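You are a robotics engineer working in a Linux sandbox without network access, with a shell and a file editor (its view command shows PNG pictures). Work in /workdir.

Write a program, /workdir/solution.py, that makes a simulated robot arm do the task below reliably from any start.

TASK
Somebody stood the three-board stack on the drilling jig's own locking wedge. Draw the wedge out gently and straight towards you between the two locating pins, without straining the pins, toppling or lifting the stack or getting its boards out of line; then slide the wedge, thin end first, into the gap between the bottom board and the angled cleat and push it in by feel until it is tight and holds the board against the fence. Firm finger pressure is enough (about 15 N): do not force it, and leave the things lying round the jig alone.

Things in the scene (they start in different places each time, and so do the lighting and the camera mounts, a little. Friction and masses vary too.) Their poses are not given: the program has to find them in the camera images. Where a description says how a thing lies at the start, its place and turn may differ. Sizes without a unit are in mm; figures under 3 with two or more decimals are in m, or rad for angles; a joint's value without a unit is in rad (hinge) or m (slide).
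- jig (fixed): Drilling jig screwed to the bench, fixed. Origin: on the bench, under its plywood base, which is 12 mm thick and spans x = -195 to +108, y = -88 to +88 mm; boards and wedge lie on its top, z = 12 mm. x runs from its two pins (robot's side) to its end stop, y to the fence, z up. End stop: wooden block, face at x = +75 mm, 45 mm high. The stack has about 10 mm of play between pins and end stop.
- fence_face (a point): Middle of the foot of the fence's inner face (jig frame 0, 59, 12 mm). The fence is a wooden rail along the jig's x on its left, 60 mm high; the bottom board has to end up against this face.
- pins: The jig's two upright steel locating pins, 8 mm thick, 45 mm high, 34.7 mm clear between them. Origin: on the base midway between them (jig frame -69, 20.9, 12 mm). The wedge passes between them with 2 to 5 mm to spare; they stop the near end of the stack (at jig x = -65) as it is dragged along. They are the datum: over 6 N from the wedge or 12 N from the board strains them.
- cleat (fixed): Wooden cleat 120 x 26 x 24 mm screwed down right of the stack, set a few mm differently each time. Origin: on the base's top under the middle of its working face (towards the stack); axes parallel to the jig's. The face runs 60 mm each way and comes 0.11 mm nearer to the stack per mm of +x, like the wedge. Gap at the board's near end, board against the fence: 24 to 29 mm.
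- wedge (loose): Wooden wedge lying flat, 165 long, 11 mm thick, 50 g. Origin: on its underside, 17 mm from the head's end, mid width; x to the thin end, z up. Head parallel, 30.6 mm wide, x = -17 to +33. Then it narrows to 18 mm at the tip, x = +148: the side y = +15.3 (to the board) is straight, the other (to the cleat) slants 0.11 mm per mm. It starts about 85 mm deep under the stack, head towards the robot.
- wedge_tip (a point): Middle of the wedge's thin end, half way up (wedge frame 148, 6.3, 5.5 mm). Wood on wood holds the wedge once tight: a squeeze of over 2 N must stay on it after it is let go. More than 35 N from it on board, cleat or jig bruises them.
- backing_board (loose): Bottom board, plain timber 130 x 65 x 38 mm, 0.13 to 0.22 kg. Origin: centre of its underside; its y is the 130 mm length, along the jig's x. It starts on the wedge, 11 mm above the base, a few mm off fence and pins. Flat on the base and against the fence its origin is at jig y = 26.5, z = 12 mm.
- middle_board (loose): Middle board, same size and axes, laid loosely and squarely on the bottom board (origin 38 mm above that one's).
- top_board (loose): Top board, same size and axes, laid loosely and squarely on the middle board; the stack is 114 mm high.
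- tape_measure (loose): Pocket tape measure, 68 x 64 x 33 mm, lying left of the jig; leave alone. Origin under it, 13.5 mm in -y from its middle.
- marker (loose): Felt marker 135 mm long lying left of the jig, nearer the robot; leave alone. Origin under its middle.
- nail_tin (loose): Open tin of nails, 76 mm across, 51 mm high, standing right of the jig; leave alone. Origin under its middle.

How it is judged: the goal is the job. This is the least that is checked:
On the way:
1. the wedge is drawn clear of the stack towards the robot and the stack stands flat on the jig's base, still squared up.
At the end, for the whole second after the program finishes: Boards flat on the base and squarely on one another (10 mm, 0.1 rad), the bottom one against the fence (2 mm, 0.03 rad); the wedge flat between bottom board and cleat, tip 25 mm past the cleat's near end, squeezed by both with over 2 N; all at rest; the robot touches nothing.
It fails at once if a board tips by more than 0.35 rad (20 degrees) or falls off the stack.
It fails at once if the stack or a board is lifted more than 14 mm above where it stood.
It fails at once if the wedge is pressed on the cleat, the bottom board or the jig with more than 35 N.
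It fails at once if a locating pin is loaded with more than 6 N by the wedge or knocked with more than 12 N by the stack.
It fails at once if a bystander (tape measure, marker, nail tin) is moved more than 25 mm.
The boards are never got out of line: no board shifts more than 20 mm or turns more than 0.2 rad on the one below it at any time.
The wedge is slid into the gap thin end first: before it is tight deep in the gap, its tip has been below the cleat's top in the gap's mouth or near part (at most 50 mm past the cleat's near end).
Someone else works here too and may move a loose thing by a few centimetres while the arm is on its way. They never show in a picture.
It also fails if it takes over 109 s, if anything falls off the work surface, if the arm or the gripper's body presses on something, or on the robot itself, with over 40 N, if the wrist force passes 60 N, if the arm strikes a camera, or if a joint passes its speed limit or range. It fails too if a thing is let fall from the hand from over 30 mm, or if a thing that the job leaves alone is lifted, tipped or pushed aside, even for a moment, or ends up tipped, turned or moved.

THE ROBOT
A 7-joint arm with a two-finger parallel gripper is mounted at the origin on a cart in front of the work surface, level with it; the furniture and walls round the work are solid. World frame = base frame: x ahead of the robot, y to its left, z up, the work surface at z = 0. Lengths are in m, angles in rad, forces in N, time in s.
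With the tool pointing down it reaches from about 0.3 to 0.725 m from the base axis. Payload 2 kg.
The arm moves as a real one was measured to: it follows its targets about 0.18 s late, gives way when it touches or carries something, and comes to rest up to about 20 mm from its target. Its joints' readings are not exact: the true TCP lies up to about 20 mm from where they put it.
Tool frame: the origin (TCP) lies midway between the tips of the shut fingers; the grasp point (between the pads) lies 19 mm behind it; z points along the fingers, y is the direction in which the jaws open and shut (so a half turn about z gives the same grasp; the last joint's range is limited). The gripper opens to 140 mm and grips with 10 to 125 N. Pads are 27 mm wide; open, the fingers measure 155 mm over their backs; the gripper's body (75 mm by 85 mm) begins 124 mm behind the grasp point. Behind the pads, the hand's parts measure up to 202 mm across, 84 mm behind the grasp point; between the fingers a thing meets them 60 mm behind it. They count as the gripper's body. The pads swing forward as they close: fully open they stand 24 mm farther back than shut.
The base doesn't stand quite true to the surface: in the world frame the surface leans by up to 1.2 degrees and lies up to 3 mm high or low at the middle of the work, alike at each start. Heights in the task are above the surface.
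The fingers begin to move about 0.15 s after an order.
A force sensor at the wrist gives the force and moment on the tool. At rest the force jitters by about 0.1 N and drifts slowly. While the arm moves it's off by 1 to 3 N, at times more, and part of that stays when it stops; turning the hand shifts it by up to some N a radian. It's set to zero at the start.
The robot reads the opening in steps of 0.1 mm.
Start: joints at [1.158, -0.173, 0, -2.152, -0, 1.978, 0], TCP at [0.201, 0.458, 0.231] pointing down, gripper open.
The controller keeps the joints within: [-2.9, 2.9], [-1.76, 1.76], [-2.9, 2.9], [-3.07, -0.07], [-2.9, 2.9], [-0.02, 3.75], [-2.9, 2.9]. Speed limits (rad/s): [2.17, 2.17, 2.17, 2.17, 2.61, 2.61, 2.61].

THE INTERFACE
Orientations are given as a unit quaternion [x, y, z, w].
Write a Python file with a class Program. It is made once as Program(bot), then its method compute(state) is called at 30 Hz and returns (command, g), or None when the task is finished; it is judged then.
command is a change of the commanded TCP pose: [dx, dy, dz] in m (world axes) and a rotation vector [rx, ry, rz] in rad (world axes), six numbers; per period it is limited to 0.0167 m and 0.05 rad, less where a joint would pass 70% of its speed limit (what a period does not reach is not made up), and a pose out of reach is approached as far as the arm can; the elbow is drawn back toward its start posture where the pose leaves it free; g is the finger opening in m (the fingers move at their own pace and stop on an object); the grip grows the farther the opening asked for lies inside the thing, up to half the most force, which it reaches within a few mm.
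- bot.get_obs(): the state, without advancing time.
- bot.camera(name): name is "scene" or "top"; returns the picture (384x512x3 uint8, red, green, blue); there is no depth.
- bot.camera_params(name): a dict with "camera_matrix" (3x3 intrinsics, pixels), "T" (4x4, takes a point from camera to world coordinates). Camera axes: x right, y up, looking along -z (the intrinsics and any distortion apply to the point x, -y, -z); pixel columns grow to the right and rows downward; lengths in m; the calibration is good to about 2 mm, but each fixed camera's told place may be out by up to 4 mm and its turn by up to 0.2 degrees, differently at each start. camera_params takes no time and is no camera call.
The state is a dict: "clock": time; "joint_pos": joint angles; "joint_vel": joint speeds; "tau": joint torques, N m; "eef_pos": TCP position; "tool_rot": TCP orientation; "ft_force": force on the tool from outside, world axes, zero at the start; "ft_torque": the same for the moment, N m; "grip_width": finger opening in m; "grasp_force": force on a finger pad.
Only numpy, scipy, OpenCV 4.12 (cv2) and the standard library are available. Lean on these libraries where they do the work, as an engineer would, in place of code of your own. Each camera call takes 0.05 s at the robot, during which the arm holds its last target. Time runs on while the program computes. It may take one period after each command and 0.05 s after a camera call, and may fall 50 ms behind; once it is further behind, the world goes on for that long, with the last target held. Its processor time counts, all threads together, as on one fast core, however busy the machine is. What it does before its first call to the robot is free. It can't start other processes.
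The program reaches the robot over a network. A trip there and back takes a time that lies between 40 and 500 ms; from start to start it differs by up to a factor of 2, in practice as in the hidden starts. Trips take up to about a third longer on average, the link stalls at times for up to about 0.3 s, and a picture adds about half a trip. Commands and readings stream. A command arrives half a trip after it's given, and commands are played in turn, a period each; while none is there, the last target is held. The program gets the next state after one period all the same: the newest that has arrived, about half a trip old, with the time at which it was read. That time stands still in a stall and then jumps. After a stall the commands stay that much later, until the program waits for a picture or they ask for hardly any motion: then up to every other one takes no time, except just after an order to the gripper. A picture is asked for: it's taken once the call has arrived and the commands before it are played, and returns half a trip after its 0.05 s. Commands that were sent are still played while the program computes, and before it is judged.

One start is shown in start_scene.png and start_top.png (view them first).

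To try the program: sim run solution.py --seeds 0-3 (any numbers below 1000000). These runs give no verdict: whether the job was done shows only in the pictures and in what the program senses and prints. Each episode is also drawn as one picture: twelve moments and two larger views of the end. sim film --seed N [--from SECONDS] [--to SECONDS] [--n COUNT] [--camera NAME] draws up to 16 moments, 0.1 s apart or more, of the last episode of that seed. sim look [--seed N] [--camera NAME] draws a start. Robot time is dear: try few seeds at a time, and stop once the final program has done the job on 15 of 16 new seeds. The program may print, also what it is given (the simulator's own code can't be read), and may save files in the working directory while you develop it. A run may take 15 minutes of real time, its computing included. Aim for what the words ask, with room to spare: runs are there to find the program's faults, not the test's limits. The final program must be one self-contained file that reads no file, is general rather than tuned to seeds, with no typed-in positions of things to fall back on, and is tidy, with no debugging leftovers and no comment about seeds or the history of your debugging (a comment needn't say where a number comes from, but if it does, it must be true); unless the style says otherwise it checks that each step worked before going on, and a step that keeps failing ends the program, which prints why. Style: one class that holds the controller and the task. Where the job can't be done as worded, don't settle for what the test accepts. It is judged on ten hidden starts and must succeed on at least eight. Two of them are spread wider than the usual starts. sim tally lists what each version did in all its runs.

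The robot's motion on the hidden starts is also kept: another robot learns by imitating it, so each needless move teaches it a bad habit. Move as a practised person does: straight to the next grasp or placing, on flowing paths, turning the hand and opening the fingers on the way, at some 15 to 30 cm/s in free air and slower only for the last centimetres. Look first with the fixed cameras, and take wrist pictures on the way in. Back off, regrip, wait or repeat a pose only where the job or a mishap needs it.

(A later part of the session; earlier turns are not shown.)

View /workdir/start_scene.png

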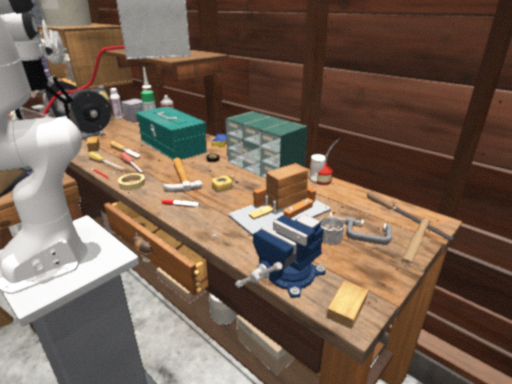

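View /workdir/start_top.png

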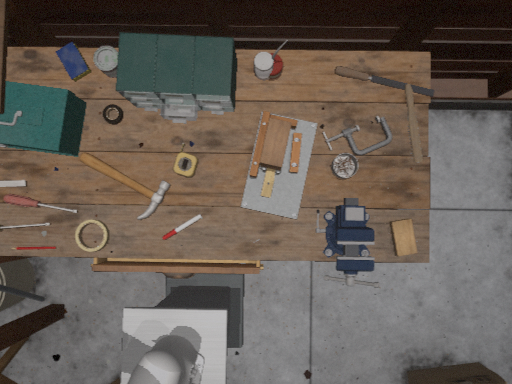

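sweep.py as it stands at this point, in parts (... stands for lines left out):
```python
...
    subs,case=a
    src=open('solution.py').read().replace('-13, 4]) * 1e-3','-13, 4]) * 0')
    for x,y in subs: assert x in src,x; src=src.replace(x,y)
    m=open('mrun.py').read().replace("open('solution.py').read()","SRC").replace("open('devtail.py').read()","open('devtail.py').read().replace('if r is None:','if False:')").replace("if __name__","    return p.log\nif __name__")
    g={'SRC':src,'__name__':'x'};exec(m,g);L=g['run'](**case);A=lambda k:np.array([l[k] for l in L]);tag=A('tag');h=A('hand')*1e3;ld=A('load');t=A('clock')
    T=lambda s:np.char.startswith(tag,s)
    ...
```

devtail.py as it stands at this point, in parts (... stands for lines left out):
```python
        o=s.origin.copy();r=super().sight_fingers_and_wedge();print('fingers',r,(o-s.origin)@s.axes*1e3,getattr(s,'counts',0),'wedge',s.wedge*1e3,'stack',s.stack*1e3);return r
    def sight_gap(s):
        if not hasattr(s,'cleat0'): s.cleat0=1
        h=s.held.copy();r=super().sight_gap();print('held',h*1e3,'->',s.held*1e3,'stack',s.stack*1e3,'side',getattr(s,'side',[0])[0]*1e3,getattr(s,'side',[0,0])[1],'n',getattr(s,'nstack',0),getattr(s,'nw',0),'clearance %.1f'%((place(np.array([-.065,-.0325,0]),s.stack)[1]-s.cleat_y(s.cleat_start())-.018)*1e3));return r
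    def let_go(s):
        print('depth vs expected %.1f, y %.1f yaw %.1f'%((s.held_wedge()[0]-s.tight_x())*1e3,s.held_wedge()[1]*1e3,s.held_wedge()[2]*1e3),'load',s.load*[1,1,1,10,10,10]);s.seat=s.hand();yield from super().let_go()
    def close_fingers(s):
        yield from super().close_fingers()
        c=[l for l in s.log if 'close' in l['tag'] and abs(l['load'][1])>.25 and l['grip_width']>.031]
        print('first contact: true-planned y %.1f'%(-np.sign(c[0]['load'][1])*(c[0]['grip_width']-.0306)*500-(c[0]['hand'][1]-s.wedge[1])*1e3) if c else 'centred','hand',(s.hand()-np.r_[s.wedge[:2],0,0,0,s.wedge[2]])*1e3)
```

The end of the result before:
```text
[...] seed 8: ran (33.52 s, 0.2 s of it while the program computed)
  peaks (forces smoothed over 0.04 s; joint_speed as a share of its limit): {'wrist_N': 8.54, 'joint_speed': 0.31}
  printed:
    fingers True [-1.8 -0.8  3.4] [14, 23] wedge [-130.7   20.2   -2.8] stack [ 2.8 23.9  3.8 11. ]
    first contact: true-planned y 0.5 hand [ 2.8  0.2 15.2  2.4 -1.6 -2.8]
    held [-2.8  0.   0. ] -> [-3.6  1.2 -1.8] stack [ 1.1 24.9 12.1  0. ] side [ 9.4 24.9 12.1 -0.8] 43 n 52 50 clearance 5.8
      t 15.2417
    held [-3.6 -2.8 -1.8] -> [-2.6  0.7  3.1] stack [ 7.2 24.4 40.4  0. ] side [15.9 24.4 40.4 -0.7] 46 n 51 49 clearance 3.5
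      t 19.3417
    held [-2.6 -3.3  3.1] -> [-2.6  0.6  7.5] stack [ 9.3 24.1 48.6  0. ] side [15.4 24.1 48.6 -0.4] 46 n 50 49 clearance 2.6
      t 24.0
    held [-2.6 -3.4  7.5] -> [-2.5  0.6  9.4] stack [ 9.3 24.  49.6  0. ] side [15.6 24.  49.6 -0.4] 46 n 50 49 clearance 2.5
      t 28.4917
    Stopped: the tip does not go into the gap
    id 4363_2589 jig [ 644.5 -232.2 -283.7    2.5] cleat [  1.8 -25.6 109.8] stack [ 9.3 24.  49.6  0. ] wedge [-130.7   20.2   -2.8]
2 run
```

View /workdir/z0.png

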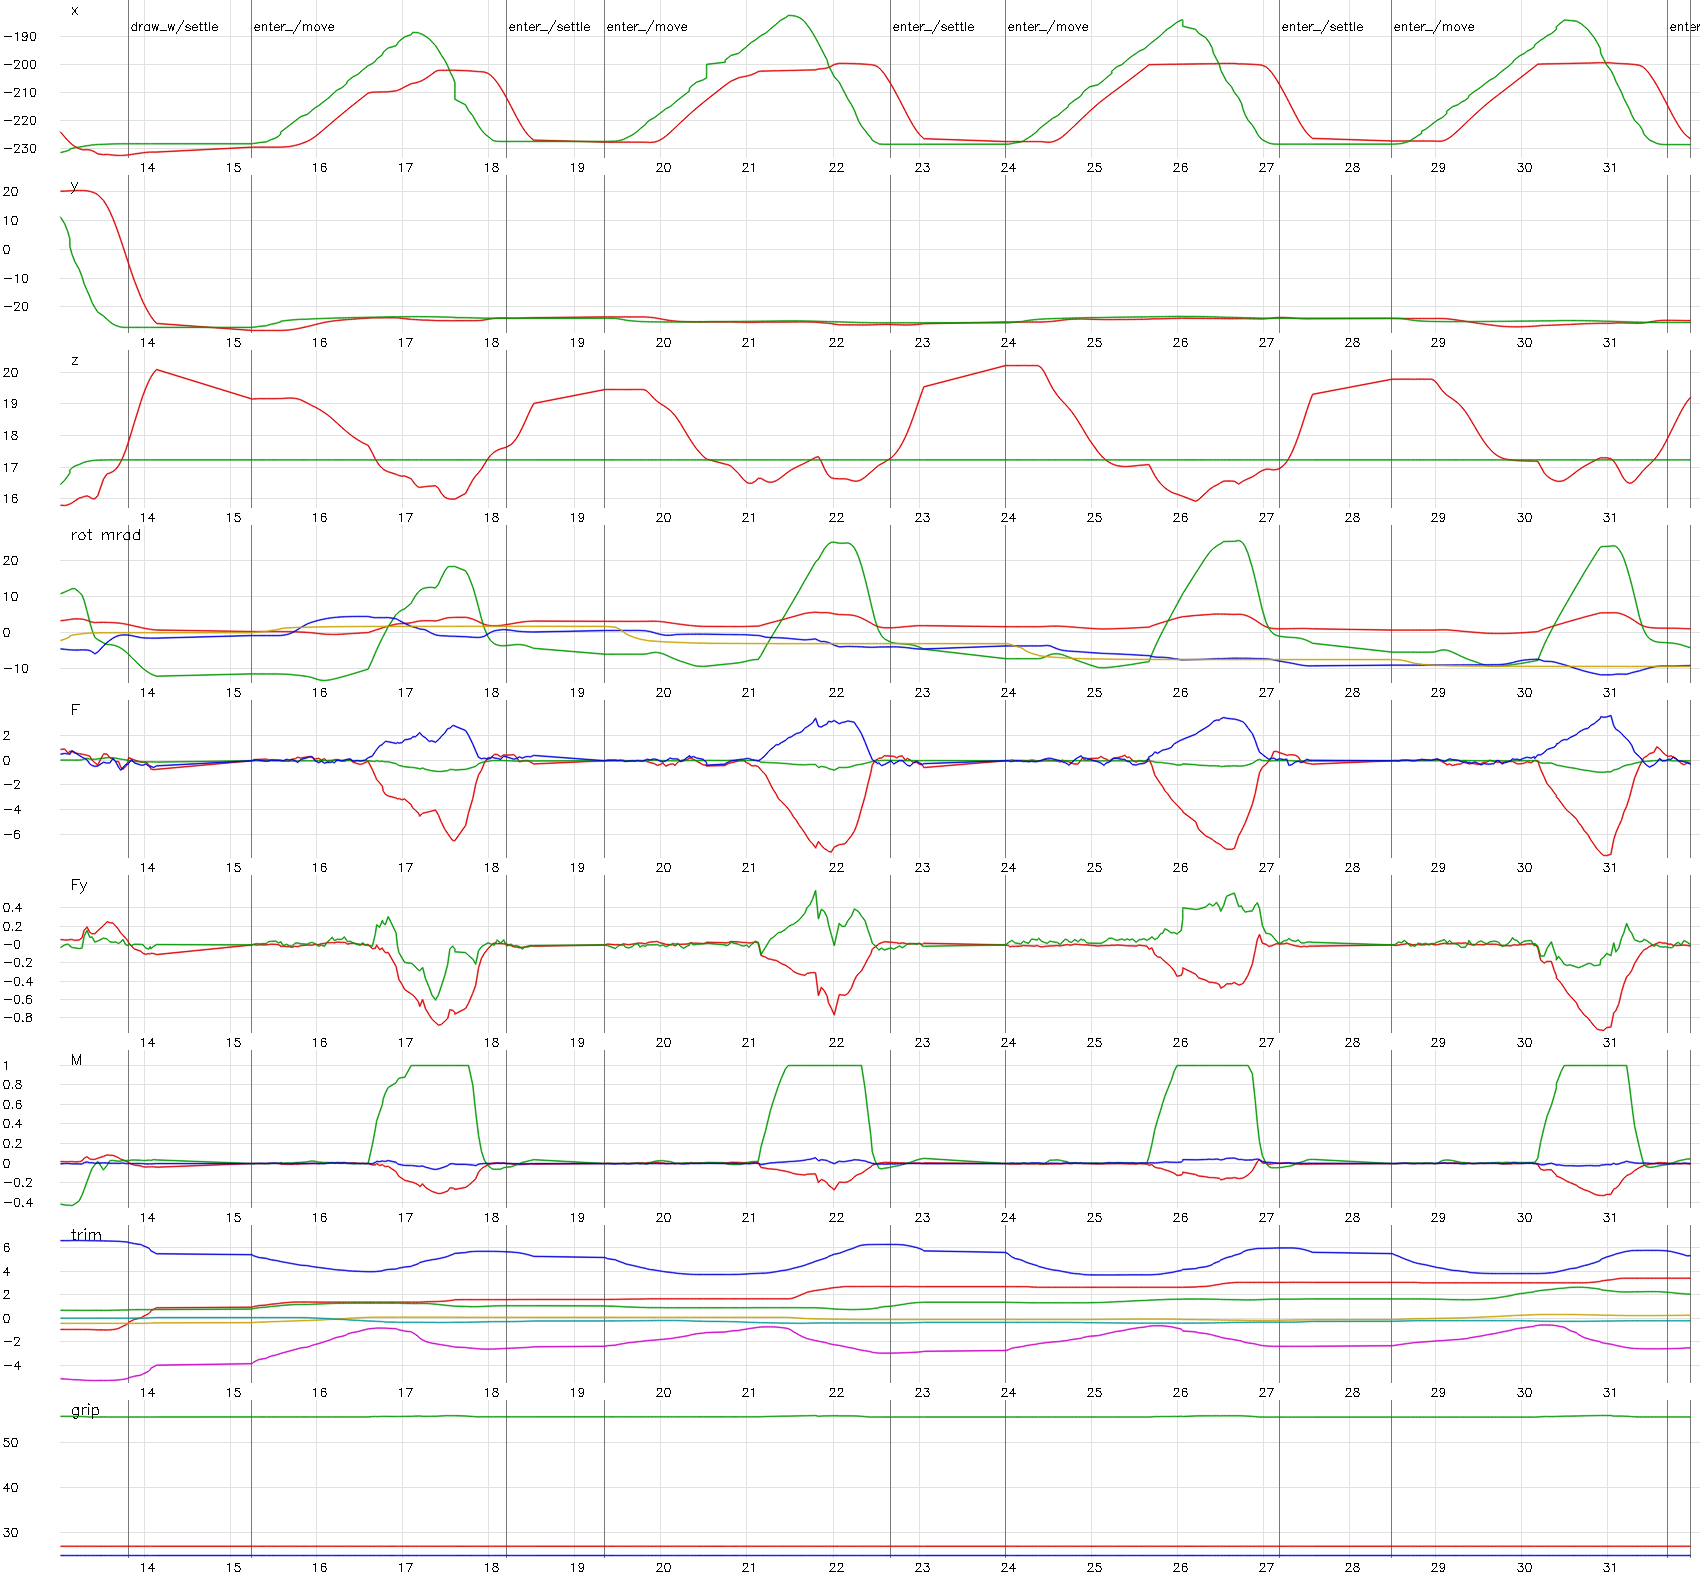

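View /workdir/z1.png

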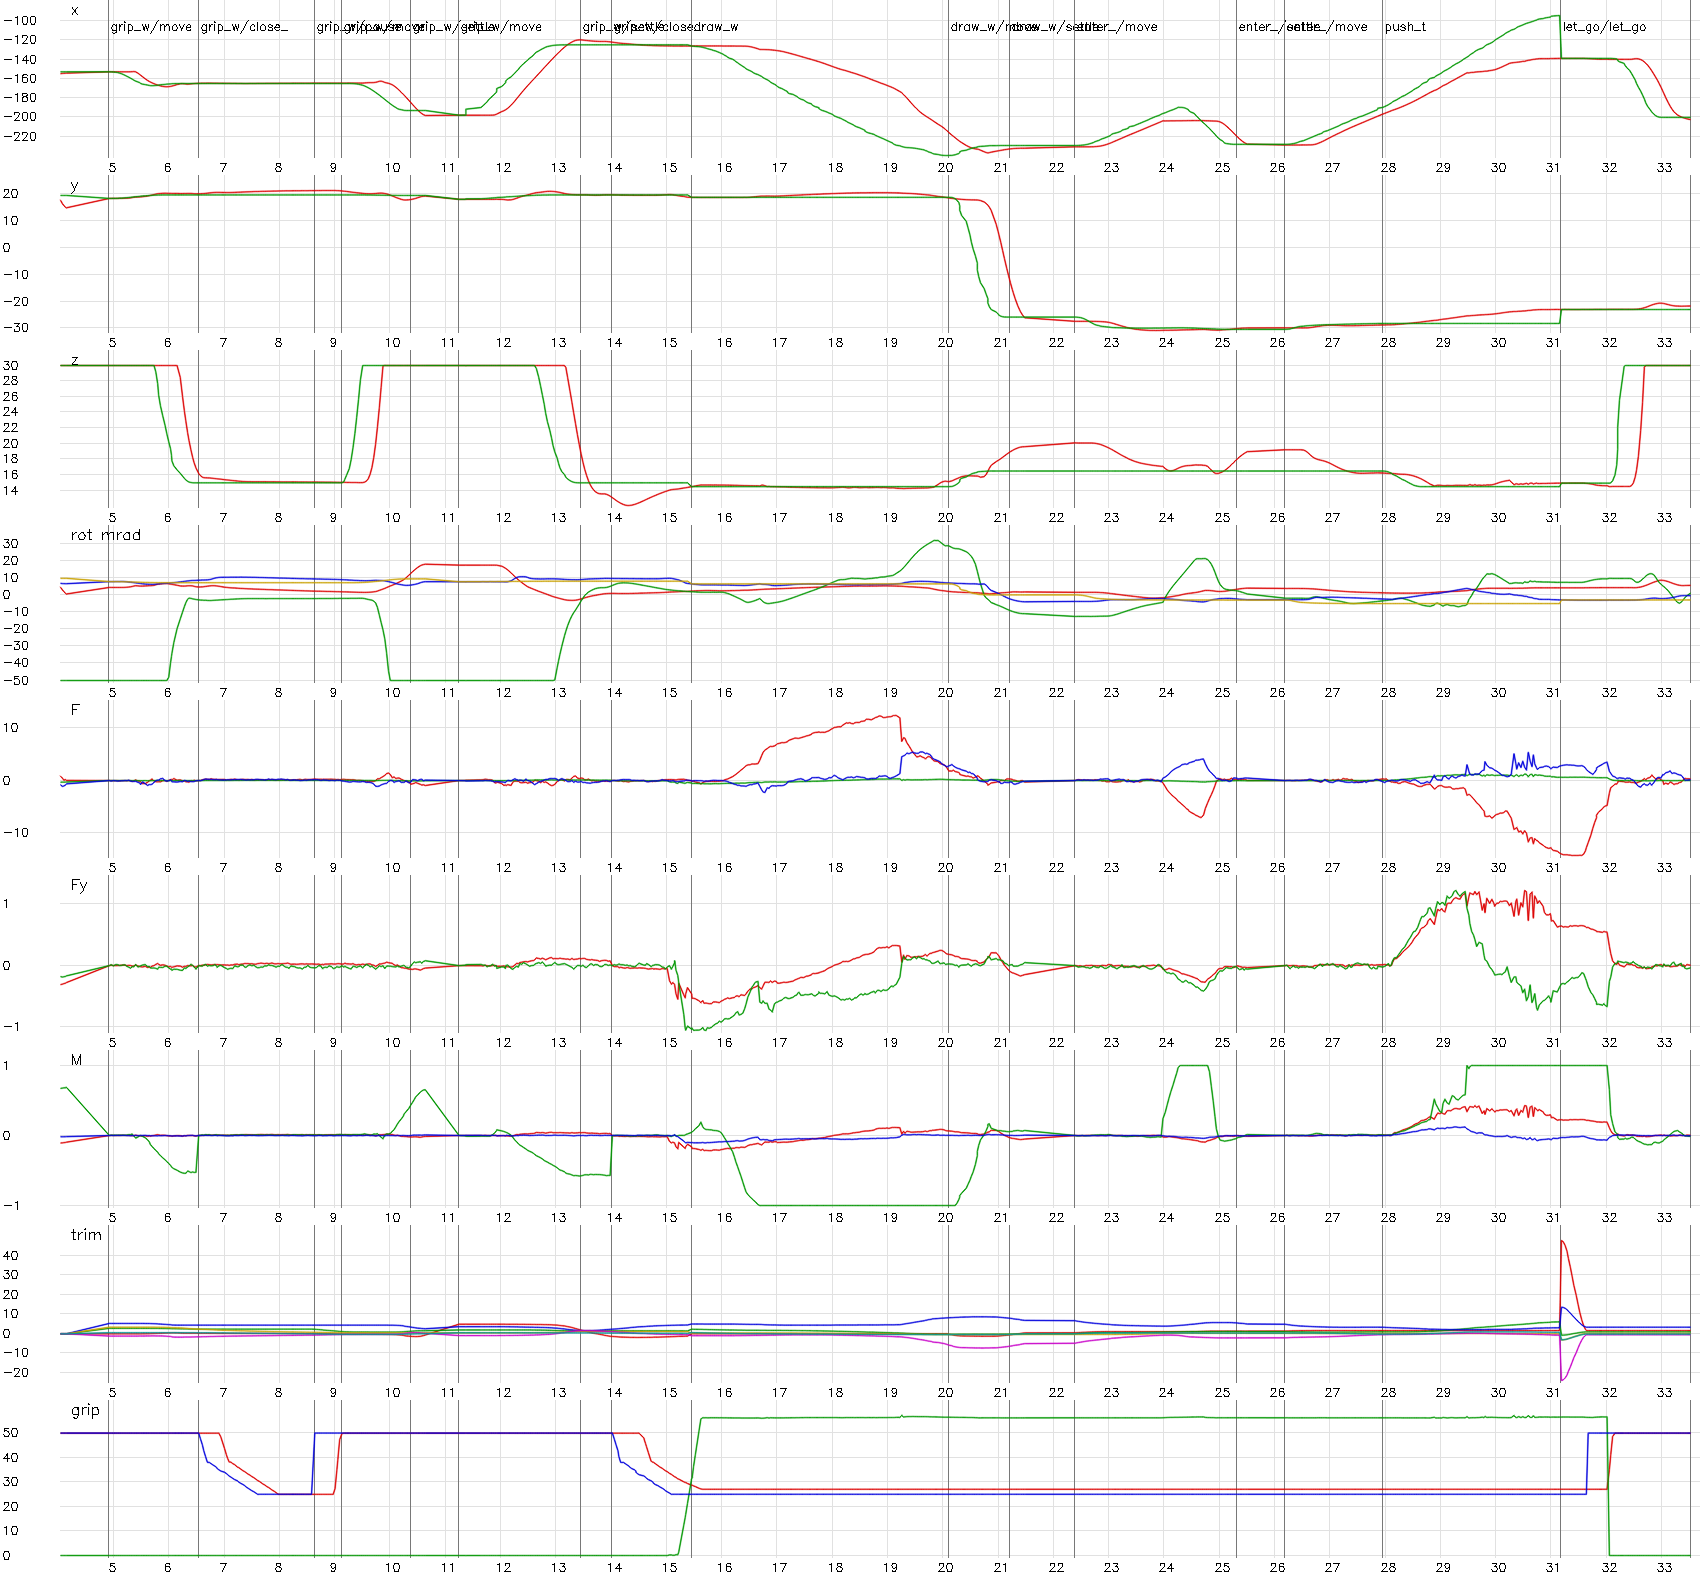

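```bash
cd /workdir; cat > ed7.py <<'E'
exec(open('edlib.py').read())
method('enter_gap','''
    def enter_gap(self):
        """Slide the tip in between the board's corner and the cleat's."""
        def entered():
            return place(TIP, self.held_wedge())[0] > ENTERED_TIP_X

        def blocked():
            return self.load[0] < -2.5 and self.load[4] > 0.5

        aside = 0.0
        for attempt in range(5):
            self.sight_gap()
            self.zero_load()
            board_y = place(np.array([-BOARD_LENGTH / 2, -BOARD_WIDTH / 2, 0]), self.stack)[1]
            if not attempt:
                # An upper board may overhang and hide the bottom one, which is close to the fence.
                board_y = np.clip(board_y, FENCE_Y - BOARD_WIDTH - 3.5 * MM, FENCE_Y - BOARD_WIDTH)
            tip_y = (board_y + self.cleat_corner_y()) / 2 + aside
            lined_up = self.hand_for_tip(DRAWN_TIP_X + 3 * MM, tip_y)
            inside = self.hand_for_tip(ENTERED_TIP_X + 35 * MM, tip_y + 1 * MM)
            yield from self.move([lined_up, lined_up, inside], ENTRY_SPEED, end_speed=ENTRY_SPEED,
                                 until=lambda: entered() or blocked())
            if entered():
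                return
            if blocked():
                # The moment tells which corner of the tip has caught.
                caught_y = ((TIP_X + self.held[0]) * self.load[1] - self.load[5]) / self.load[0]
                aside += 1.5 * MM * np.sign(TIP[1] - caught_y)
            yield from self.move([self.hand_for_tip(DRAWN_TIP_X, tip_y)], 0.06)
            yield from self.settle()
        raise RuntimeError("the tip does not go into the gap")
''')
rep('''    def cleat_start(self):
        return self.cleat[0] - CLEAT_LENGTH / 2
''','''    def cleat_corner_y(self):
        return self.cleat[1] - TAPER * CLEAT_LENGTH / 2
''')
rep('''    def cleat_y(self, x):
        return self.cleat[1] + TAPER * (x - self.cleat[0])

''','')
rep("self.cleat_y(self.cleat_start())","self.cleat_corner_y()")
rep("""        gap = FENCE_Y - BOARD_WIDTH - self.cleat_y(0)
        return (gap - TIP_WIDTH) / TAPER - TIP_X""","""        gap = FENCE_Y - BOARD_WIDTH - self.cleat[1]
        return self.cleat[0] + (gap - TIP_WIDTH) / TAPER - TIP_X""")
method('grip_wedge','''
    def grip_wedge(self):
        for attempt in range(3):
            if attempt:
                self.opening, self.mode = OPEN, EXACT
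                yield from self.pause(0.5)
                view = self.viewing_pose(attempt)
                yield from self.move([np.r_[self.plan[:2], view[2], self.plan[3:]], view], 0.08)
                yield from self.settle()
            if not self.sight_fingers_and_wedge():
                problem = "the fingers and the wedge were not both seen"
            elif not (yield from self.lower_onto_wedge()):
                problem = "the fingers landed on something"
            elif not (yield from self.close_fingers()):
                problem = "the fingers did not close on the wedge's head"
            else:
                self.replan_from_here()
                self.held = np.array([self.wedge[0] - self.plan[0], 0, 0])
                return
        raise RuntimeError(problem)

    def lower_onto_wedge(self):
        """Bring the open fingers down either side of the head; False if something is in the way."""
        goal = self.gripping_pose()
        self.mode = EXACT
        self.zero_load()
        above = [goal + [-0.01, 0, 0.025, 0, 0, 0], goal + [0, 0, 0.012, 0, 0, 0]]
        yield from self.move([*above, goal], 0.07, brake=1.1, until=lambda: self.load[2] > 4)
        yield from self.settle(exactly=True)
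        if self.load[2] > 3:
            if self.hand()[2] > goal[2] + 4 * MM:
                return False
            goal[2] = self.hand()[2] + PAD_CLEARANCE + 1 * MM
        if np.abs(self.plan - goal).max() > 0.5 * MM:
            yield from self.move([goal], 0.03)
            yield from self.settle(exactly=True)
        return True
''')
rep("""until=lambda: self.state["grasp_force"] > 30)
""","""until=lambda: self.state["grasp_force"] > 30)
        return self.state["grasp_force"] > 15 and -6 * MM < self.state["grip_width"] - HEAD_WIDTH < 2 * MM
""")
rep('def settle(self, goal=None):\n        """Wait for the arm to come to rest, or to be right on `goal`."""','def settle(self, exactly=False):\n        """Wait for the arm to come to rest, or to be right on the plan."""')
rep("""            if goal is None:
                return np.linalg.norm(self.hand_velocity()) < 0.02 and miss[:3].max() < 0.015
            return np.all(miss < [0.003, 0.002, 0.002, 0.02, 0.02, 0.01])
""","""            if exactly:
                return np.all(miss < [0.003, 0.002, 0.002, 0.02, 0.02, 0.01])
            return np.linalg.norm(self.hand_velocity()) < 0.02 and miss[:3].max() < 0.015
""")
rep("self.load[0] > 20 or","self.load[0] > 22 or")
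rep('for name in ("top", "scene")}\n        self.state = self.bot.get_obs()','for name in ("scene", "top")}\n        self.state = self.bot.get_obs()')
rep('wood, wood_from_side = self.wood("top"), self.wood("scene")','wood_from_side, wood = self.wood("scene"), self.wood("top")')
for l in ("        self.nstack = count\n","            self.side = top, on_top\n","            self.nw = on_wedge\n","        self.counts = counts\n"): rep(l,"")
rep("DEAD_TIME = 0.33 ","DEAD_TIME = 0.33 ")
rep("        self.opening = self.state[\"grip_width\"]\n","        self.fresh = True                 # whether the state is newer than the one before\n        self.opening = self.state[\"grip_width\"]\n")
rep("self.scene_shift = np.zeros(2)    # pixels by which the scene camera disagrees with the top one","self.scene_shift = np.zeros(2)    # pixels by which the scene camera differs from the top one")
rep("        speed, height, push, track","        speed, height, push, track")
rep("""load[0]
            speed += np.clip(np.clip(0.0045 * (push + 0.5 - force), -0.01, 0.035) - speed, -0.01, 0.001)
""","""load[0]
            wanted = np.clip(0.0045 * (push + 0.5 - force), -0.01, 0.035)
            speed += np.clip(wanted - speed, -0.01, 0.001)
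""")
rep("""held_wedge()[0] > self.tight_x() - 7 * MM:
                    return""","""held_wedge()[0] > self.tight_x() - 7 * MM:
                    print(f"The wedge has stopped under {force:.0f} N, "
                          f"{(self.held_wedge()[0] - self.tight_x()) / MM:+.0f} mm from the depth that fills the gap.")
                    return""")
open('solution.py','w').write(s)
s=open('devtail.py').read()
rep("s.cleat_y(s.cleat_start())","s.cleat_corner_y()");rep("        yield from super().close_fingers()\n","        r=yield from super().close_fingers()\n");s+="        return r\n"
open('devtail.py','w').write(s)
E
python ed7.py; cat solution.py; bash go.sh 8 vc.py
```

```text
"""Draw the locking wedge from under a stack of boards and lock the stack with it.

The fixed cameras locate the jig, its parts and the fingers by fitting their outlines. All
moves are planned in the jig's frame. A servo cancels the arm's joint friction and lets the
hand give way to the wrist forces along chosen axes.
"""
from collections import deque

import cv2
import numpy as np
from scipy.interpolate import BSpline
from scipy.spatial.transform import Rotation

cv2.setNumThreads(1)

DT = 1 / 30
MM = 1e-3


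def prism(outline, z0, z1):
    """Corners of an upright prism given in mm, the lower ring first."""
    return np.array([[x, y, z] for z in (z0, z1) for x, y in outline]) * MM


def block(x0, x1, y0, y1, z0, z1):
    return prism([(x0, y0), (x1, y0), (x1, y1), (x0, y1)], z0, z1)


# Shapes, with heights in the jig's frame. A part's pose is (x, y, yaw) or (x, y, yaw, lift).
BASE = block(-195, 108, -88, 88, 0, 12)
FENCE = block(-97, 97, 59, 81, 12, 72)
END_STOP = block(75, 95, -27, 59, 12, 57)
CLEAT = block(-60, 60, -26, 0, 12, 36)
STACK = block(-64, 64, -31.5, 31.5, 12, 126)    # as it shows: 1 mm inside the boards' faces
WEDGE = prism([(-17, -15.3), (33, -15.3), (148, -2.7), (148, 15.3), (-17, 15.3)], 12, 23)
BASE_TOP, FENCE_Y, PIN_X, PINS_Y = 12 * MM, 59 * MM, -69 * MM, 20.9 * MM
BOARD_LENGTH, BOARD_WIDTH, CLEAT_LENGTH = 130 * MM, 65 * MM, 120 * MM
HEAD_WIDTH, TIP_WIDTH, TIP_X, WEDGE_HEIGHT, TAPER = 30.6 * MM, 18 * MM, 148 * MM, 11 * MM, 0.11
TIP = np.array([TIP_X, 6.3 * MM, 0])
TIGHT_Y = FENCE_Y - BOARD_WIDTH - HEAD_WIDTH / 2    # the wedge's y with the board at the fence
BENCH_LEAN = Rotation.from_rotvec([0.008, -0.003, 0]).as_matrix()

# The arm: link geometry (a, d, alpha), impedance in the joints and at the flange, friction.
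LINKS = [(0, 0.333, 0), (0, 0, -np.pi / 2), (0, 0.316, np.pi / 2), (0.0825, 0, np.pi / 2),
         (-0.0825, 0.384, -np.pi / 2), (0, 0, np.pi / 2), (0.088, 0, np.pi / 2)]
FLANGE, TOOL = 0.107, 0.3509
JOINT_STIFFNESS = np.diag([40, 30, 50, 25, 35, 25, 10])
FLANGE_STIFFNESS = np.diag([400, 400, 400, 15, 15, 15])
JOINT_DAMPING = np.diag([4.5, 7.5, 5.5, 5, 3.5, 2, 1])
FLANGE_DAMPING = np.diag([37, 37, 37, 2, 2, 2])
JOINT_FRICTION = np.array([0.72, 0.9, 0.6, 0.85, 0.62, 0.7, 0.41])
JOINT_OFFSETS = np.array([6, 3, 2, -5, 18, -13, 4]) * 1e-3    # true minus read, calibrated by camera
NEAREST_REACH = 0.31      # of the upright hand, with some room left in the elbow
ELBOW_RETURN = 0.7        # 1/s at which the arm's own controller draws joint 3 back
SENSOR_ARM = 0.35         # from the TCP up to the point that the moments refer to
DEAD_TIME = 0.33          # from a command to the first reading that shows it
SPRING = 270.0            # N/m of the hand along the jig

# Servo settings along the jig's axes (x, y, z, roll, pitch, yaw): how fast a position error
# is taken out (1/s), and how fast the hand gives way to a load (m/s per N, rad/s per N m).
LOOSE = (np.zeros(6), np.zeros(6))
EXACT = (np.full(6, 1.6), np.zeros(6))
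CENTRING = (np.array([1, 0, 1, 1, 1, 0.5]), np.array([0, 0.002, 0.001, 0, 0, 0.03]))
DRAWING = (np.array([0, 1.2, 1.2, 1.2, 0.8, 1.2]), np.array([0, 0.002, 0.001, 0, 0, 0.03]))
GUIDED = (np.full(6, 1.4), np.array([0, 0.002, 0.001, 0, 0, 0.03]))
SEATING = (np.array([0, 0, 0, 1.2, 0.8, 0]), np.array([0, 0.003, 0.001, 0, 0, 0.05]))
POSE_SCALE = np.repeat([1, 0.15], 3)    # a turn counts as the way the wedge's tip goes
LOAD_SLACK = np.array([0, 0.3, 0.5, 0, 0, 0.03])

GRIP_X = 3 * MM           # where along the wedge the pads take it
PAD_CLEARANCE = 3 * MM    # finger tips above the wedge's underside
OPEN = 50 * MM
DRAWN_TIP_X = -83 * MM    # the tip is clear of the pins here
ENTERED_TIP_X = -51 * MM  # and past the corners of board and cleat here
HOVER = 2 * MM            # the wedge is carried this far above the base
DRAW_SPEED, ENTRY_SPEED = 0.025, 0.024
PUSH, FIRM_PUSH = 15.0, 18.0


def turn(yaw):
    c, s = np.cos(yaw), np.sin(yaw)
    return np.array([[c, -s, 0], [s, c, 0], [0, 0, 1]])


def place(points, pose):
    return points @ turn(pose[2]).T + [pose[0], pose[1], pose[3] if len(pose) > 3 else 0]


def on_bench(points, pose):
    """Jig frame to world, for the jig's pose (x, y, yaw, z)."""
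    return points @ (BENCH_LEAN @ turn(pose[2])).T + [pose[0], pose[1], pose[3]]


def smoothstep(u):
    u = np.clip(u, 0, 1)
    return u * u * (3 - 2 * u)


def dead_zone(value, width):
    return value - np.clip(value, -width, width)


def jacobians(q):
    """World Jacobians of the TCP and of the flange."""
    frame, origins, axes = np.eye(4), [], []
    for (a, d, alpha), angle in zip(LINKS, q):
        ca, sa, c, s = np.cos(alpha), np.sin(alpha), np.cos(angle), np.sin(angle)
        frame = frame @ [[c, -s, 0, a], [s * ca, c * ca, -sa, -d * sa],
                         [s * sa, c * sa, ca, d * ca], [0, 0, 0, 1]]
        origins.append(frame[:3, 3])
        axes.append(frame[:3, 2])
    origins, axes = np.array(origins), np.array(axes)
    return [np.c_[np.cross(axes, origins[-1] + length * axes[-1] - origins), axes].T
            for length in (TOOL, FLANGE)]


def finger_tips(opening):
    """The last 30 mm of both fingers in the tool frame; they swing back as they open."""
    setback = 100 * (1 - np.sqrt(1 - (opening / MM / 200 - 0.049) ** 2))
    half = opening / MM / 2 + 0.5
    return [np.array([[x, side * (half + y * thickness), -setback - up]
                      for up, thickness in ((0.5, 5.5), (30, 9))
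                      for x in (-12.5, 12.5) for y in (0, 1)]) * MM for side in (-1, 1)]


def project(camera, points):
    local = (points - camera["T"][:3, 3]) @ camera["T"][:3, :3] * [1, -1, -1]
    return (local @ camera["camera_matrix"].T)[..., :2] / local[..., 2:]


def sample(image, uv, method=cv2.INTER_LINEAR):
    return cv2.remap(image, uv.astype(np.float32), None, method, borderMode=cv2.BORDER_REPLICATE)


def woodiness(image, pixels):
    """Red minus blue, balanced so that the grey base reads zero in light and shade alike."""
    x, y = np.meshgrid(np.linspace(-0.18, 0.09, 20), np.linspace(-0.078, -0.066, 3))
    strip = sample(image, pixels(np.stack([x, y, 0 * x + BASE_TOP], -1)))
    return image[..., 0] - image[..., 2] * np.median(strip[..., 0] / (strip[..., 2] + 0.1))


def silhouette(body, pixels, covers=(), keep=None, dim_sides=False):
    """Points on a convex body's outline: body points, outward image normals, and the width in
    pixels of the dim side face seen there. Points behind the pixel sets `covers` are left out."""
    uv, ring_size = pixels(body), len(body) // 2
    ring = cv2.convexHull(uv.astype(np.float32), returnPoints=False).ravel()
    weights, normals = [], []
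    for a, b in zip(ring, np.roll(ring, -1)):
        length = np.linalg.norm(uv[b] - uv[a])
        along = np.linspace(1.2, length - 1.2, int(length / 1.2) if length > 2.4 else 0) / length
        corner = np.eye(len(body))
        weights.append(np.outer(1 - along, corner[a]) + np.outer(along, corner[b]))
        normals.append(np.tile((uv[b] - uv[a])[::-1] * [1, -1] / length, (len(along), 1)))
    weights, normals = np.vstack(weights), np.vstack(normals)
    points = weights @ body
    spots = pixels(points)
    side = np.sum((spots - pixels(weights @ np.tile(body[ring_size:], (2, 1)))) * normals, 1)
    seen = np.ones(len(points), bool) if keep is None else keep(points)
    for cover in covers:
        hull = cv2.convexHull(cover.astype(np.float32))
        seen &= [cv2.pointPolygonTest(hull, tuple(spot), True) < -1.5 for spot in spots]
    return points[seen], normals[seen], side[seen] * dim_sides


def find_edges(signal, uv, normals, side, reach):
    """Offset and height of the steepest fall of `signal` along each normal. A side face is
    about half as bright as the top, so where it is narrow the fall has two steps."""
    steps = np.arange(-reach - 1, reach + 1.01, 0.25)
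    rays = steps[:, None] * normals[:, None]
    inner = uv - np.where(side < 3.5, side, 0)[:, None] * normals
    profile = sum(sample(signal, (start + k * normals[:, ::-1] * [1, -1])[:, None] + rays, cv2.INTER_CUBIC)
                  for start in (uv, inner) for k in (-0.7, 0, 0.7)) / 6
    fall = profile[:, :-6] - profile[:, 6:]
    peak = fall[:, 1:-1].argmax(1) + 1
    a, b, c = (fall[np.arange(len(fall)), peak + k] for k in (-1, 0, 1))
    offset = steps[peak + 3] + 0.25 * np.clip(0.5 * (a - c) / np.minimum(a - 2 * b + c, -1e-6), -1, 1)
    return offset, np.where((b >= a) & (b >= c), b, 0)


def fit_outlines(views, guess, spread, reaches=(4, 2, 1.5)):
    """Robust fit of parameters x, expected within `spread` of `guess`, to edges in pictures.

    A view is (signal, pixels(points, x), outline(x)). Returns x and each view's count of
    outline points that lie on an edge.
    """
    x, spread = np.array(guess, float), np.array(spread)
    for reach in reaches:
        slopes, misses, owners = [np.zeros((0, len(x)))], [[]], [[]]
        for index, (signal, pixels, outline) in enumerate(views):
            points, normals, side = outline(x)
            if len(points) == 0:
                continue
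            uv = pixels(points, x)
            offset, height = find_edges(signal, uv, normals, side, reach)
            slope = np.stack([np.sum((pixels(points, x + 0.01 * step) - uv) * normals, 1) / 0.01
                              for step in np.diag(spread)], 1)
            found = height > 10
            slopes.append(slope[found])
            misses.append(offset[found])
            owners.append(np.full(found.sum(), index))
        slope, miss, owner = np.vstack(slopes), np.concatenate(misses), np.concatenate(owners)
        step = np.zeros(len(x))
        for scale in reach * np.array([1, 0.6, 0.4, 0.35]):
            weight = 11 / (1 + ((miss - slope @ step) / scale) ** 2) ** 2
            step = np.linalg.solve(slope.T @ (slope * weight[:, None]) + np.eye(len(x)),
                                   slope.T @ (weight * miss) + (guess - x) / spread)
        x += step * spread
    on_edge = np.abs(miss - slope @ step) < 0.6
    return x, [int(np.sum(on_edge & (owner == index))) for index in range(len(views))]


def edge_contrast(signal, uv, normals, shifts):
    """Summed fall of `signal` across an outline, for each of its image shifts."""
    steps = np.arange(-15, 15.1, 0.5)
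    spots = uv + np.stack(np.meshgrid(steps, steps), -1).reshape(-1, 1, 2)
    fall = np.sum(sample(signal, spots - normals) - sample(signal, spots + 1.3 * normals), 1)
    return sample(fall.reshape(len(steps), -1), (shifts[None] - steps[0]) / 0.5)[0]


def search_jig(image, camera):
    """Rough pose of the jig: a template of grey base and wooden parts, matched over the bench."""
    cell, half, middle = 4 * MM, 48, -43.5 * MM
    xs, ys = np.arange(0.15, 1.0, cell), np.arange(-0.7, 0.35, cell)
    x, y = np.meshgrid(xs, ys, indexing="ij")
    warmth = np.clip((image[..., 0] - image[..., 2]) / (image.sum(2) + 20), 0, 0.12)
    bench = sample(warmth, project(camera, np.stack([x, y, 0 * x + BASE_TOP], -1)))
    grid = np.stack(np.meshgrid(*[np.arange(-half, half + 1) * cell] * 2, indexing="ij"), -1)
    best, pose = -np.inf, None
    for yaw in np.radians(np.arange(-75, 46, 3)):
        u, v = np.moveaxis(grid @ turn(yaw)[:2, :2] + [middle, 0], -1, 0) / MM

        def area(x0, x1, y0, y1):
            return (u > x0) & (u < x1) & (v > y0) & (v < y1)

        grey = area(-195, 108, -88, 88) & ~(area(-97, 97, 59, 90) | area(-65, 95, -6, 60)
                                            | area(-145, -60, 5, 35) | area(-60, 60, -52, -26))
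        rest = area(-215, 128, -108, 108) & ~grey
        template = (rest / rest.sum() - grey / grey.sum()).astype(np.float32)
        _, score, _, (j, i) = cv2.minMaxLoc(cv2.matchTemplate(bench, template, cv2.TM_CCORR))
        if score > best:
            best = score
            pose = [xs[i + half] - middle * np.cos(yaw), ys[j + half] - middle * np.sin(yaw), yaw, 0]
    return np.array(pose)


class Program:
    """The task is a generator that sets the planned hand pose once a period; servo() follows it."""

    def __init__(self, bot):
        self.bot = bot
        self.cameras = {name: bot.camera_params(name) for name in ("top", "scene")}
        self.state = bot.get_obs()
        self.fresh = True                 # whether the state is newer than the one before
        self.opening = self.state["grip_width"]

        self.jig = self.cleat = self.stack = self.wedge = None
        self.scene_shift = np.zeros(2)    # pixels by which the scene camera differs from the top one
        self.axes = np.eye(3)             # the jig's frame in the arm's own readings
        self.origin = np.zeros(3)
        self.held = None                  # the wedge's pose relative to the hand

        self.plan = None                  # x, y, z and a rotation vector from "straight down"
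        self.history = deque(maxlen=26)
        self.mode = LOOSE
        self.target = None                # the plan as commanded, with all corrections
        self.trim, self.unloaded_trim = np.zeros(6), np.zeros(6)
        self.friction_sign = np.zeros(7)
        self.load, self.load_zero = np.zeros(6), np.zeros(6)
        self.strain = 0.0                 # how far a load holds the hand behind the plan
        self.press = 0.0                  # wanted force between wedge and base
        self.sent = (self.state["eef_pos"].copy(), Rotation.from_quat(self.state["tool_rot"]))
        self.steps = self.task()

    def compute(self, state):
        self.fresh = state["clock"] > self.state["clock"]
        self.state = state
        self.feel()
        try:
            next(self.steps)
        except StopIteration:
            return None
        except RuntimeError as reason:
            print(f"Stopped: {reason}")
            return None
        return self.servo(), self.opening

    # ---------------------------------------------------------------- the task

    def task(self):
        self.survey()
        yield from self.approach()
        yield from self.grip_wedge()
        yield from self.draw_wedge()
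        yield from self.enter_gap()
        yield from self.push_tight()
        yield from self.let_go()
        self.check_result()

    def survey(self):
        """Find the jig and its parts."""
        camera = self.cameras["top"]
        for _ in range(3):
            image = self.picture("top")
            rough = search_jig(image, camera)

            def pixels(points, pose=rough):
                return project(camera, on_bench(points, pose))

            wood = woodiness(image, pixels)
            self.jig, (on_base,) = fit_outlines(
                [(-wood, pixels, lambda pose: self.base_outline(lambda p: pixels(p, pose)))],
                rough, [0.01, 0.01, 0.05, 0.003])
            self.cleat, on_cleat = self.fit_part(wood, CLEAT, [0, -0.025, np.arctan(TAPER)],
                                                 [0.005, 0.005, 0.001])
            if on_base > 120 and on_cleat > 40 and self.find_buried_wedge(wood):
< truncated lines 316-490 >
..., (CLEAT, self.cleat)])
        if count < 15 or abs(wedge[1] - TIGHT_Y) > 2.5 * MM or wedge[0] < self.tight_x() - 20 * MM:
            raise RuntimeError("the wedge is not home in the gap")
        self.wedge = wedge
        if not self.fit_stack(wood, 0, [(WEDGE, wedge)]) or abs(self.stack[2]) > 0.04:
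            raise RuntimeError("the stack is not square against the fence")
        print("The wedge is tight and holds the board against the fence.")

    # ---------------------------------------------------------------- geometry in the jig's frame

    def cleat_corner_y(self):
        return self.cleat[1] - TAPER * CLEAT_LENGTH / 2

    def tight_x(self):
        """The wedge's x when it fills the gap between the cleat and a board at the fence."""
        gap = FENCE_Y - BOARD_WIDTH - self.cleat[1]
        return self.cleat[0] + (gap - TIP_WIDTH) / TAPER - TIP_X

    def held_wedge(self):
        hand = self.hand()
        return np.r_[place(np.r_[self.held[:2], 0], hand[[0, 1, 5]])[:2], hand[5] + self.held[2]]

    def hand_for_tip(self, x, y):
        """The planned pose, moved so that the held wedge lies along the jig with its tip at x, y."""
        yaw = -self.held[2]
        spot = [x, y] - (turn(yaw) @ place(TIP, self.held))[:2]
        return np.r_[spot, self.plan[2:5], yaw]

    # ---------------------------------------------------------------- seeing

    def picture(self, name):
        return self.bot.camera(name).astype(np.float32)

    def pixels(self, name, points):
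        shift = self.scene_shift if name == "scene" else 0
        return project(self.cameras[name], on_bench(points, self.jig)) + shift

    def wood(self, name, image=None):
        return woodiness(self.picture(name) if image is None else image, lambda p: self.pixels(name, p))

    @staticmethod
    def base_outline(pixels, covers=()):
        return silhouette(BASE, pixels, [pixels(body) for body in (FENCE, *covers)])

    def fit_part(self, wood, body, guess, spread, neighbours=(), keep=None, name="top", dim_sides=True):
        """A wooden part's pose, from the stretches of its outline that do not border on `neighbours`."""
        covers = [self.pixels(name, place(*neighbour)) for neighbour in neighbours]

        def pixels(points, pose):
            return self.pixels(name, place(points, pose))

        def outline(pose):
            return silhouette(body, lambda p: pixels(p, pose), covers, keep, dim_sides)

        pose, (count,) = fit_outlines([(wood, pixels, outline)], np.array(guess, float), spread)
        return pose, count

    def fit_stack(self, wood, lift, neighbours):
        """The stack's pose from above. Its top is dimmed to match its sides, so that only the
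        edge against the base is left."""
        guess = [3 * MM, FENCE_Y - BOARD_WIDTH / 2 - 2 * MM, 0, lift]
        top = self.pixels("top", place(block(-30, 30, -12, 12, 126, 126), guess))
        level = max(np.median(sample(wood, top[None])), 15)
        fixed = [(FENCE, (0, 0, 0)), (END_STOP, (0, 0, 0))]
        self.stack, count = self.fit_part(120 * np.minimum(wood / level, 0.45), STACK, guess,
                                          [0.005, 0.004, 0.03, 1e-6], fixed + neighbours, dim_sides=False)
        return count > 15

    def find_buried_wedge(self, wood):
        """The wedge as it lies between the pins, however deep under the stack."""
        xs = np.arange(-0.2, -0.085, 2 * MM)
        heads = np.array([[[x - 17 * MM + dx, PINS_Y + dy, BASE_TOP + WEDGE_HEIGHT]
                           for dx in (4 * MM, -4 * MM) for dy in (-8 * MM, 0, 8 * MM)] for x in xs])
        rise = sample(wood, self.pixels("top", heads)) @ [1, 1, 1, -1, -1, -1]
        guess = [xs[rise.argmax()], PINS_Y, 0]
        stack_seen = self.fit_stack(wood, WEDGE_HEIGHT, [(WEDGE, guess)])
        wedge, count = self.fit_part(wood, WEDGE, guess, [0.005, 0.005, 0.05], [(STACK, self.stack)])
        if stack_seen and count > 20:
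            self.wedge = wedge
        return stack_seen and count > 20

    def sight_fingers_and_wedge(self):
        """Look at the wedge afresh, and correct the arm's readings by where the fingers really are."""
        images = {name: self.picture(name) for name in ("scene", "top")}
        self.state = self.bot.get_obs()
        if not self.find_buried_wedge(self.wood("top", images["top"])):
            return False

        def shifted(points, shift):
            return self.pixels("scene", points) + shift

        covers = (END_STOP, place(STACK, self.stack))
        shift, (on_base,) = fit_outlines(
            [(-self.wood("scene", images["scene"]), shifted,
              lambda s: self.base_outline(lambda p: shifted(p, s), covers))], np.zeros(2), [3, 3], (5, 2.5, 1.5))
        if on_base < 50:
            return False
        self.scene_shift = self.scene_shift + shift

        error = self.finger_error(images)
        if error is None:
            return False
        self.origin = self.origin - self.axes @ error
        self.plan[:3] += error
        self.replan_from_here()
        return True

    def finger_error(self, images):
        """How far the black finger tips are from where the arm's readings put them, or None."""
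        tcp, tool = self.tool()
        fingers = finger_tips(self.state["grip_width"])
        trials = np.stack(np.meshgrid(*[np.arange(-28, 29, 2) * MM] * 3), -1).reshape(-1, 3)
        score, views = -np.sum(trials ** 2, 1) / 0.012 ** 2, []
        for name, image in images.items():
            def pixels(points, error, name=name):
                return self.pixels(name, points @ tool.T + tcp + error)

            def outline(error, pixels=pixels):
                parts = [silhouette(finger, lambda p: pixels(p, error), [pixels(other, error)],
                                    lambda p: p[:, 2] > finger[:, 2].min() + 2 * MM)
                         for finger, other in (fingers, fingers[::-1])]
                return [np.concatenate(column) for column in zip(*parts)]

            brightness, none = image.mean(2), np.zeros(3)
            points, normals, _ = outline(none)
            score += edge_contrast(-np.log(np.minimum(brightness, 110) + 10), pixels(points, none), normals,
                                   pixels(none, trials) - pixels(none, none))
            views.append((-brightness, pixels, outline))
        error, counts = fit_outlines(views, trials[score.argmax()], [0.004] * 3, (1.5, 1.5, 1.2))
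        return error if min(counts) >= 5 else None

    def sight_gap(self):
        """Check that the stack has come down, and measure the board and the wedge in the hand."""
        for _ in range(3):
            wood_from_side, wood = self.wood("scene"), self.wood("top")
            self.state = self.bot.get_obs()
            square = self.fit_stack(wood, 0, []) and abs(self.stack[2]) < 0.1
            top, on_top = self.fit_part(wood_from_side, STACK, self.stack + [0, 0, 0, WEDGE_HEIGHT / 2],
                                        [0.005, 1e-6, 1e-6, 0.006], keep=lambda p: p[:, 2] > 0.09, name="scene")
            wedge, on_wedge = self.fit_part(wood, WEDGE, self.held_wedge(), [0.006, 0.004, 0.008],
                                            keep=lambda p: p[:, 0] > 0.06)
            if not square or (on_top > 15 and top[3] > 7 * MM):
                problem = "the stack does not stand flat and square on the base"
            elif on_wedge < 15:
                problem = "the wedge is not seen in the hand"
            else:
                hand = self.hand()
                self.held = np.r_[(np.r_[wedge[:2] - hand[:2], 0] @ turn(hand[5]))[:2], wedge[2] - hand[5]]
                return
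        raise RuntimeError(problem)

    # ---------------------------------------------------------------- moving and feeling

    def tool(self):
        """The tool's measured position and rotation in the jig's frame."""
        misread = jacobians(self.state["joint_pos"])[0] @ JOINT_OFFSETS
        rotation = Rotation.from_rotvec(misread[3:]) * Rotation.from_quat(self.state["tool_rot"])
        return (self.state["eef_pos"] + misread[:3] - self.origin) @ self.axes, self.axes.T @ rotation.as_matrix()

    def hand(self):
        """The hand's measured pose, in the same terms as the plan."""
        position, rotation = self.tool()
        return np.r_[position, Rotation.from_matrix(rotation * [1, -1, -1]).as_rotvec()]

    def hand_velocity(self):
        return jacobians(self.state["joint_pos"])[0][:3] @ self.state["joint_vel"] @ self.axes

    def raw_load(self):
        """Force and moment on the hand along the jig's axes. The sideways force is taken from
        the moment, which the arm's own motion disturbs far less."""
        force, moment = self.state["ft_force"] @ self.axes, self.state["ft_torque"] @ self.axes
        return np.r_[force[0], moment[0] / SENSOR_ARM, force[2], moment]

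    def feel(self):
        self.load += 0.5 * (self.raw_load() - self.load_zero - self.load)

    def zero_load(self):
        self.load_zero, self.load = self.raw_load(), np.zeros(6)

    def replan_from_here(self):
        """Take the resting hand's pose as the plan, without changing the command."""
        here = self.hand()
        self.trim += self.plan - here
        self.plan = here
        self.history.clear()

    def move(self, waypoints, speed, ramp=0.4, brake=0.4, until=None, start_speed=0.0, end_speed=0.0):
        """Follow a spline from the planned pose past the waypoints, ending on the last one."""
        points = np.array([self.plan, *waypoints])
        degree = min(3, len(points) - 1)
        knots = np.r_[[0] * degree, np.linspace(0, 1, len(points) - degree + 1), [1] * degree]
        path = BSpline(knots, points, degree)(np.linspace(0, 1, 200))
        way = np.r_[0, np.cumsum(np.linalg.norm(np.diff(path, axis=0) * POSE_SCALE, axis=1))]
        lost = (ramp * (speed - start_speed) + brake * (speed - end_speed)) / 2
        duration = max((way[-1] + lost) / speed, 0.7 * (ramp + brake))
        t = np.arange(DT / 2, duration, DT)
        rise, fall = smoothstep(t / ramp), smoothstep((duration - t) / brake)
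        travel = np.cumsum(speed * rise * fall + start_speed * (1 - rise) + end_speed * (1 - fall))
        for s in travel / travel[-1] * way[-1]:
            if until and until():
                return
            self.plan = np.array([np.interp(s, way, column) for column in path.T])
            yield

    def pause(self, seconds, until=None):
        for _ in range(round(seconds / DT)):
            if until and until():
                return
            yield

    def settle(self, exactly=False):
        """Wait for the arm to come to rest, or to be right on the plan."""
        def arrived():
            miss = np.abs(self.hand() - self.plan)
            if exactly:
                return np.all(miss < [0.003, 0.002, 0.002, 0.02, 0.02, 0.01])
            return np.linalg.norm(self.hand_velocity()) < 0.02 and miss[:3].max() < 0.015

        yield from self.pause(1.2, until=arrived)

    def tracking_error(self):
        """The readings are late by a varying time, so compare them with the nearest recent plan."""
        past = np.array(self.history)[:max(1, len(self.history) - 7)]
        fine = np.linspace(0, len(past) - 1, 60)
        misses = np.array([np.interp(fine, np.arange(len(past)), column) for column in past.T]).T - self.hand()
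        miss = misses[np.linalg.norm(misses * POSE_SCALE, axis=1).argmin()] * POSE_SCALE
        return np.clip(dead_zone(miss, 0.15 * MM), -5 * MM, 5 * MM) / POSE_SCALE

    def servo(self):
        """The command that takes the soft, sticky arm along the plan."""
        hold, give = self.mode
        velocity = (self.plan - self.history[-1]) / DT if self.history else np.zeros(6)
        self.history.append(self.plan.copy())
        calm = 1 / (1 + np.sum((velocity * POSE_SCALE / 0.025) ** 2))
        surplus = dead_zone(self.load - [0, 0, self.press, 0, 0, 0], LOAD_SLACK)
        correction = (calm * hold * self.tracking_error() + give * surplus) * self.fresh
        self.trim += correction * DT

        # Lead the plan by as much as the joints' friction and damping will hold the hand back.
        q = self.state["joint_pos"] + DEAD_TIME * self.state["joint_vel"]
        tcp, flange = jacobians(q)
        tcp = np.kron(np.eye(2), self.axes.T) @ tcp
        inverse = np.linalg.pinv(tcp)
        joint_speeds = inverse @ velocity - (np.eye(7) - inverse @ tcp)[:, 2] * ELBOW_RETURN * q[2]
        heading = (joint_speeds + inverse @ correction) * DT / 0.0015
        self.friction_sign = np.clip(self.friction_sign + np.clip(heading, -0.4, 0.4), -1, 1)
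        drag = 0.7 * (JOINT_DAMPING + flange.T @ FLANGE_DAMPING @ flange) @ joint_speeds
        yielding = tcp @ np.linalg.inv(JOINT_STIFFNESS + flange.T @ FLANGE_STIFFNESS @ flange)
        lead = yielding @ (JOINT_FRICTION * self.friction_sign + drag)

        # Running ahead of a held-back hand would also twist it; turn that into a pure push or pull.
        behind = self.plan[0] - self.hand()[0] - 0.17 * self.hand_velocity()[0] - 0.06 * velocity[0]
        self.strain += 0.4 * ((behind if give.any() and not hold[0] else 0) - self.strain)
        bend = yielding @ tcp[0]
        lead[1:] += bend[1:] / bend[0] * self.strain

        self.target = self.plan + self.trim + lead
        reading = self.target - tcp @ JOINT_OFFSETS
        position = self.origin + self.axes @ reading[:3]
        rotation = Rotation.from_matrix(self.axes @ Rotation.from_rotvec(reading[3:]).as_matrix() * [1, -1, -1])
        shift, twist = position - self.sent[0], (rotation * self.sent[1].inv()).as_rotvec()
        shift *= min(1, 0.015 / (np.linalg.norm(shift) + 1e-12))
        twist *= min(1, 0.04 / (np.linalg.norm(twist) + 1e-12))
        self.sent = (self.sent[0] + shift, Rotation.from_rotvec(twist) * self.sent[1])
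        return np.r_[shift, twist]
seed 8: ran (32.91 s, 0.12 s of it while the program computed)
  peaks (forces smoothed over 0.04 s; joint_speed as a share of its limit): {'wrist_N': 14.57, 'joint_speed': 0.32}
  printed:
    fingers True [-2.1 -0.9  3.3] 0 wedge [-130.7   20.2   -3.4] stack [ 3.2 23.8  2.7 11. ]
    first contact: true-planned y 0.6 hand [ 2.8  0.2 15.2  2.4 -1.5 -2.8]
    held [-2.8  0.   0. ] -> [-2.8  1.   1.3] stack [ 1.  25.   8.6  0. ] side 0.0 0 n 0 0 clearance 6.1
      t 15.275
    held [-2.8 -3.   1.3] -> [-2.5  0.6  4.6] stack [ 3.6 24.7 34.9  0. ] side 0.0 0 n 0 0 clearance 4.2
      t 18.975
    held [-2.5 -3.4  4.6] -> [-2.5  0.8  3.1] stack [ 6.8 23.8 47.8  0. ] side 0.0 0 n 0 0 clearance 2.4
      t 23.0667
    The wedge has stopped under 14 N, +1 mm from the depth that fills the gap.
    depth vs expected 1.3, y -25.6 yaw 2.9 load [-14.1   0.6   3.3   1.9  43.5  -0.2]
    The wedge is tight and holds the board against the fence.
    id 4363_2589 jig [ 644.5 -232.2 -283.7    2.5] cleat [  1.8 -25.6 109.8] stack [ 7.8 26.7  4.5  0. ] wedge [-132.   -21.2    3.7]
1 run
```

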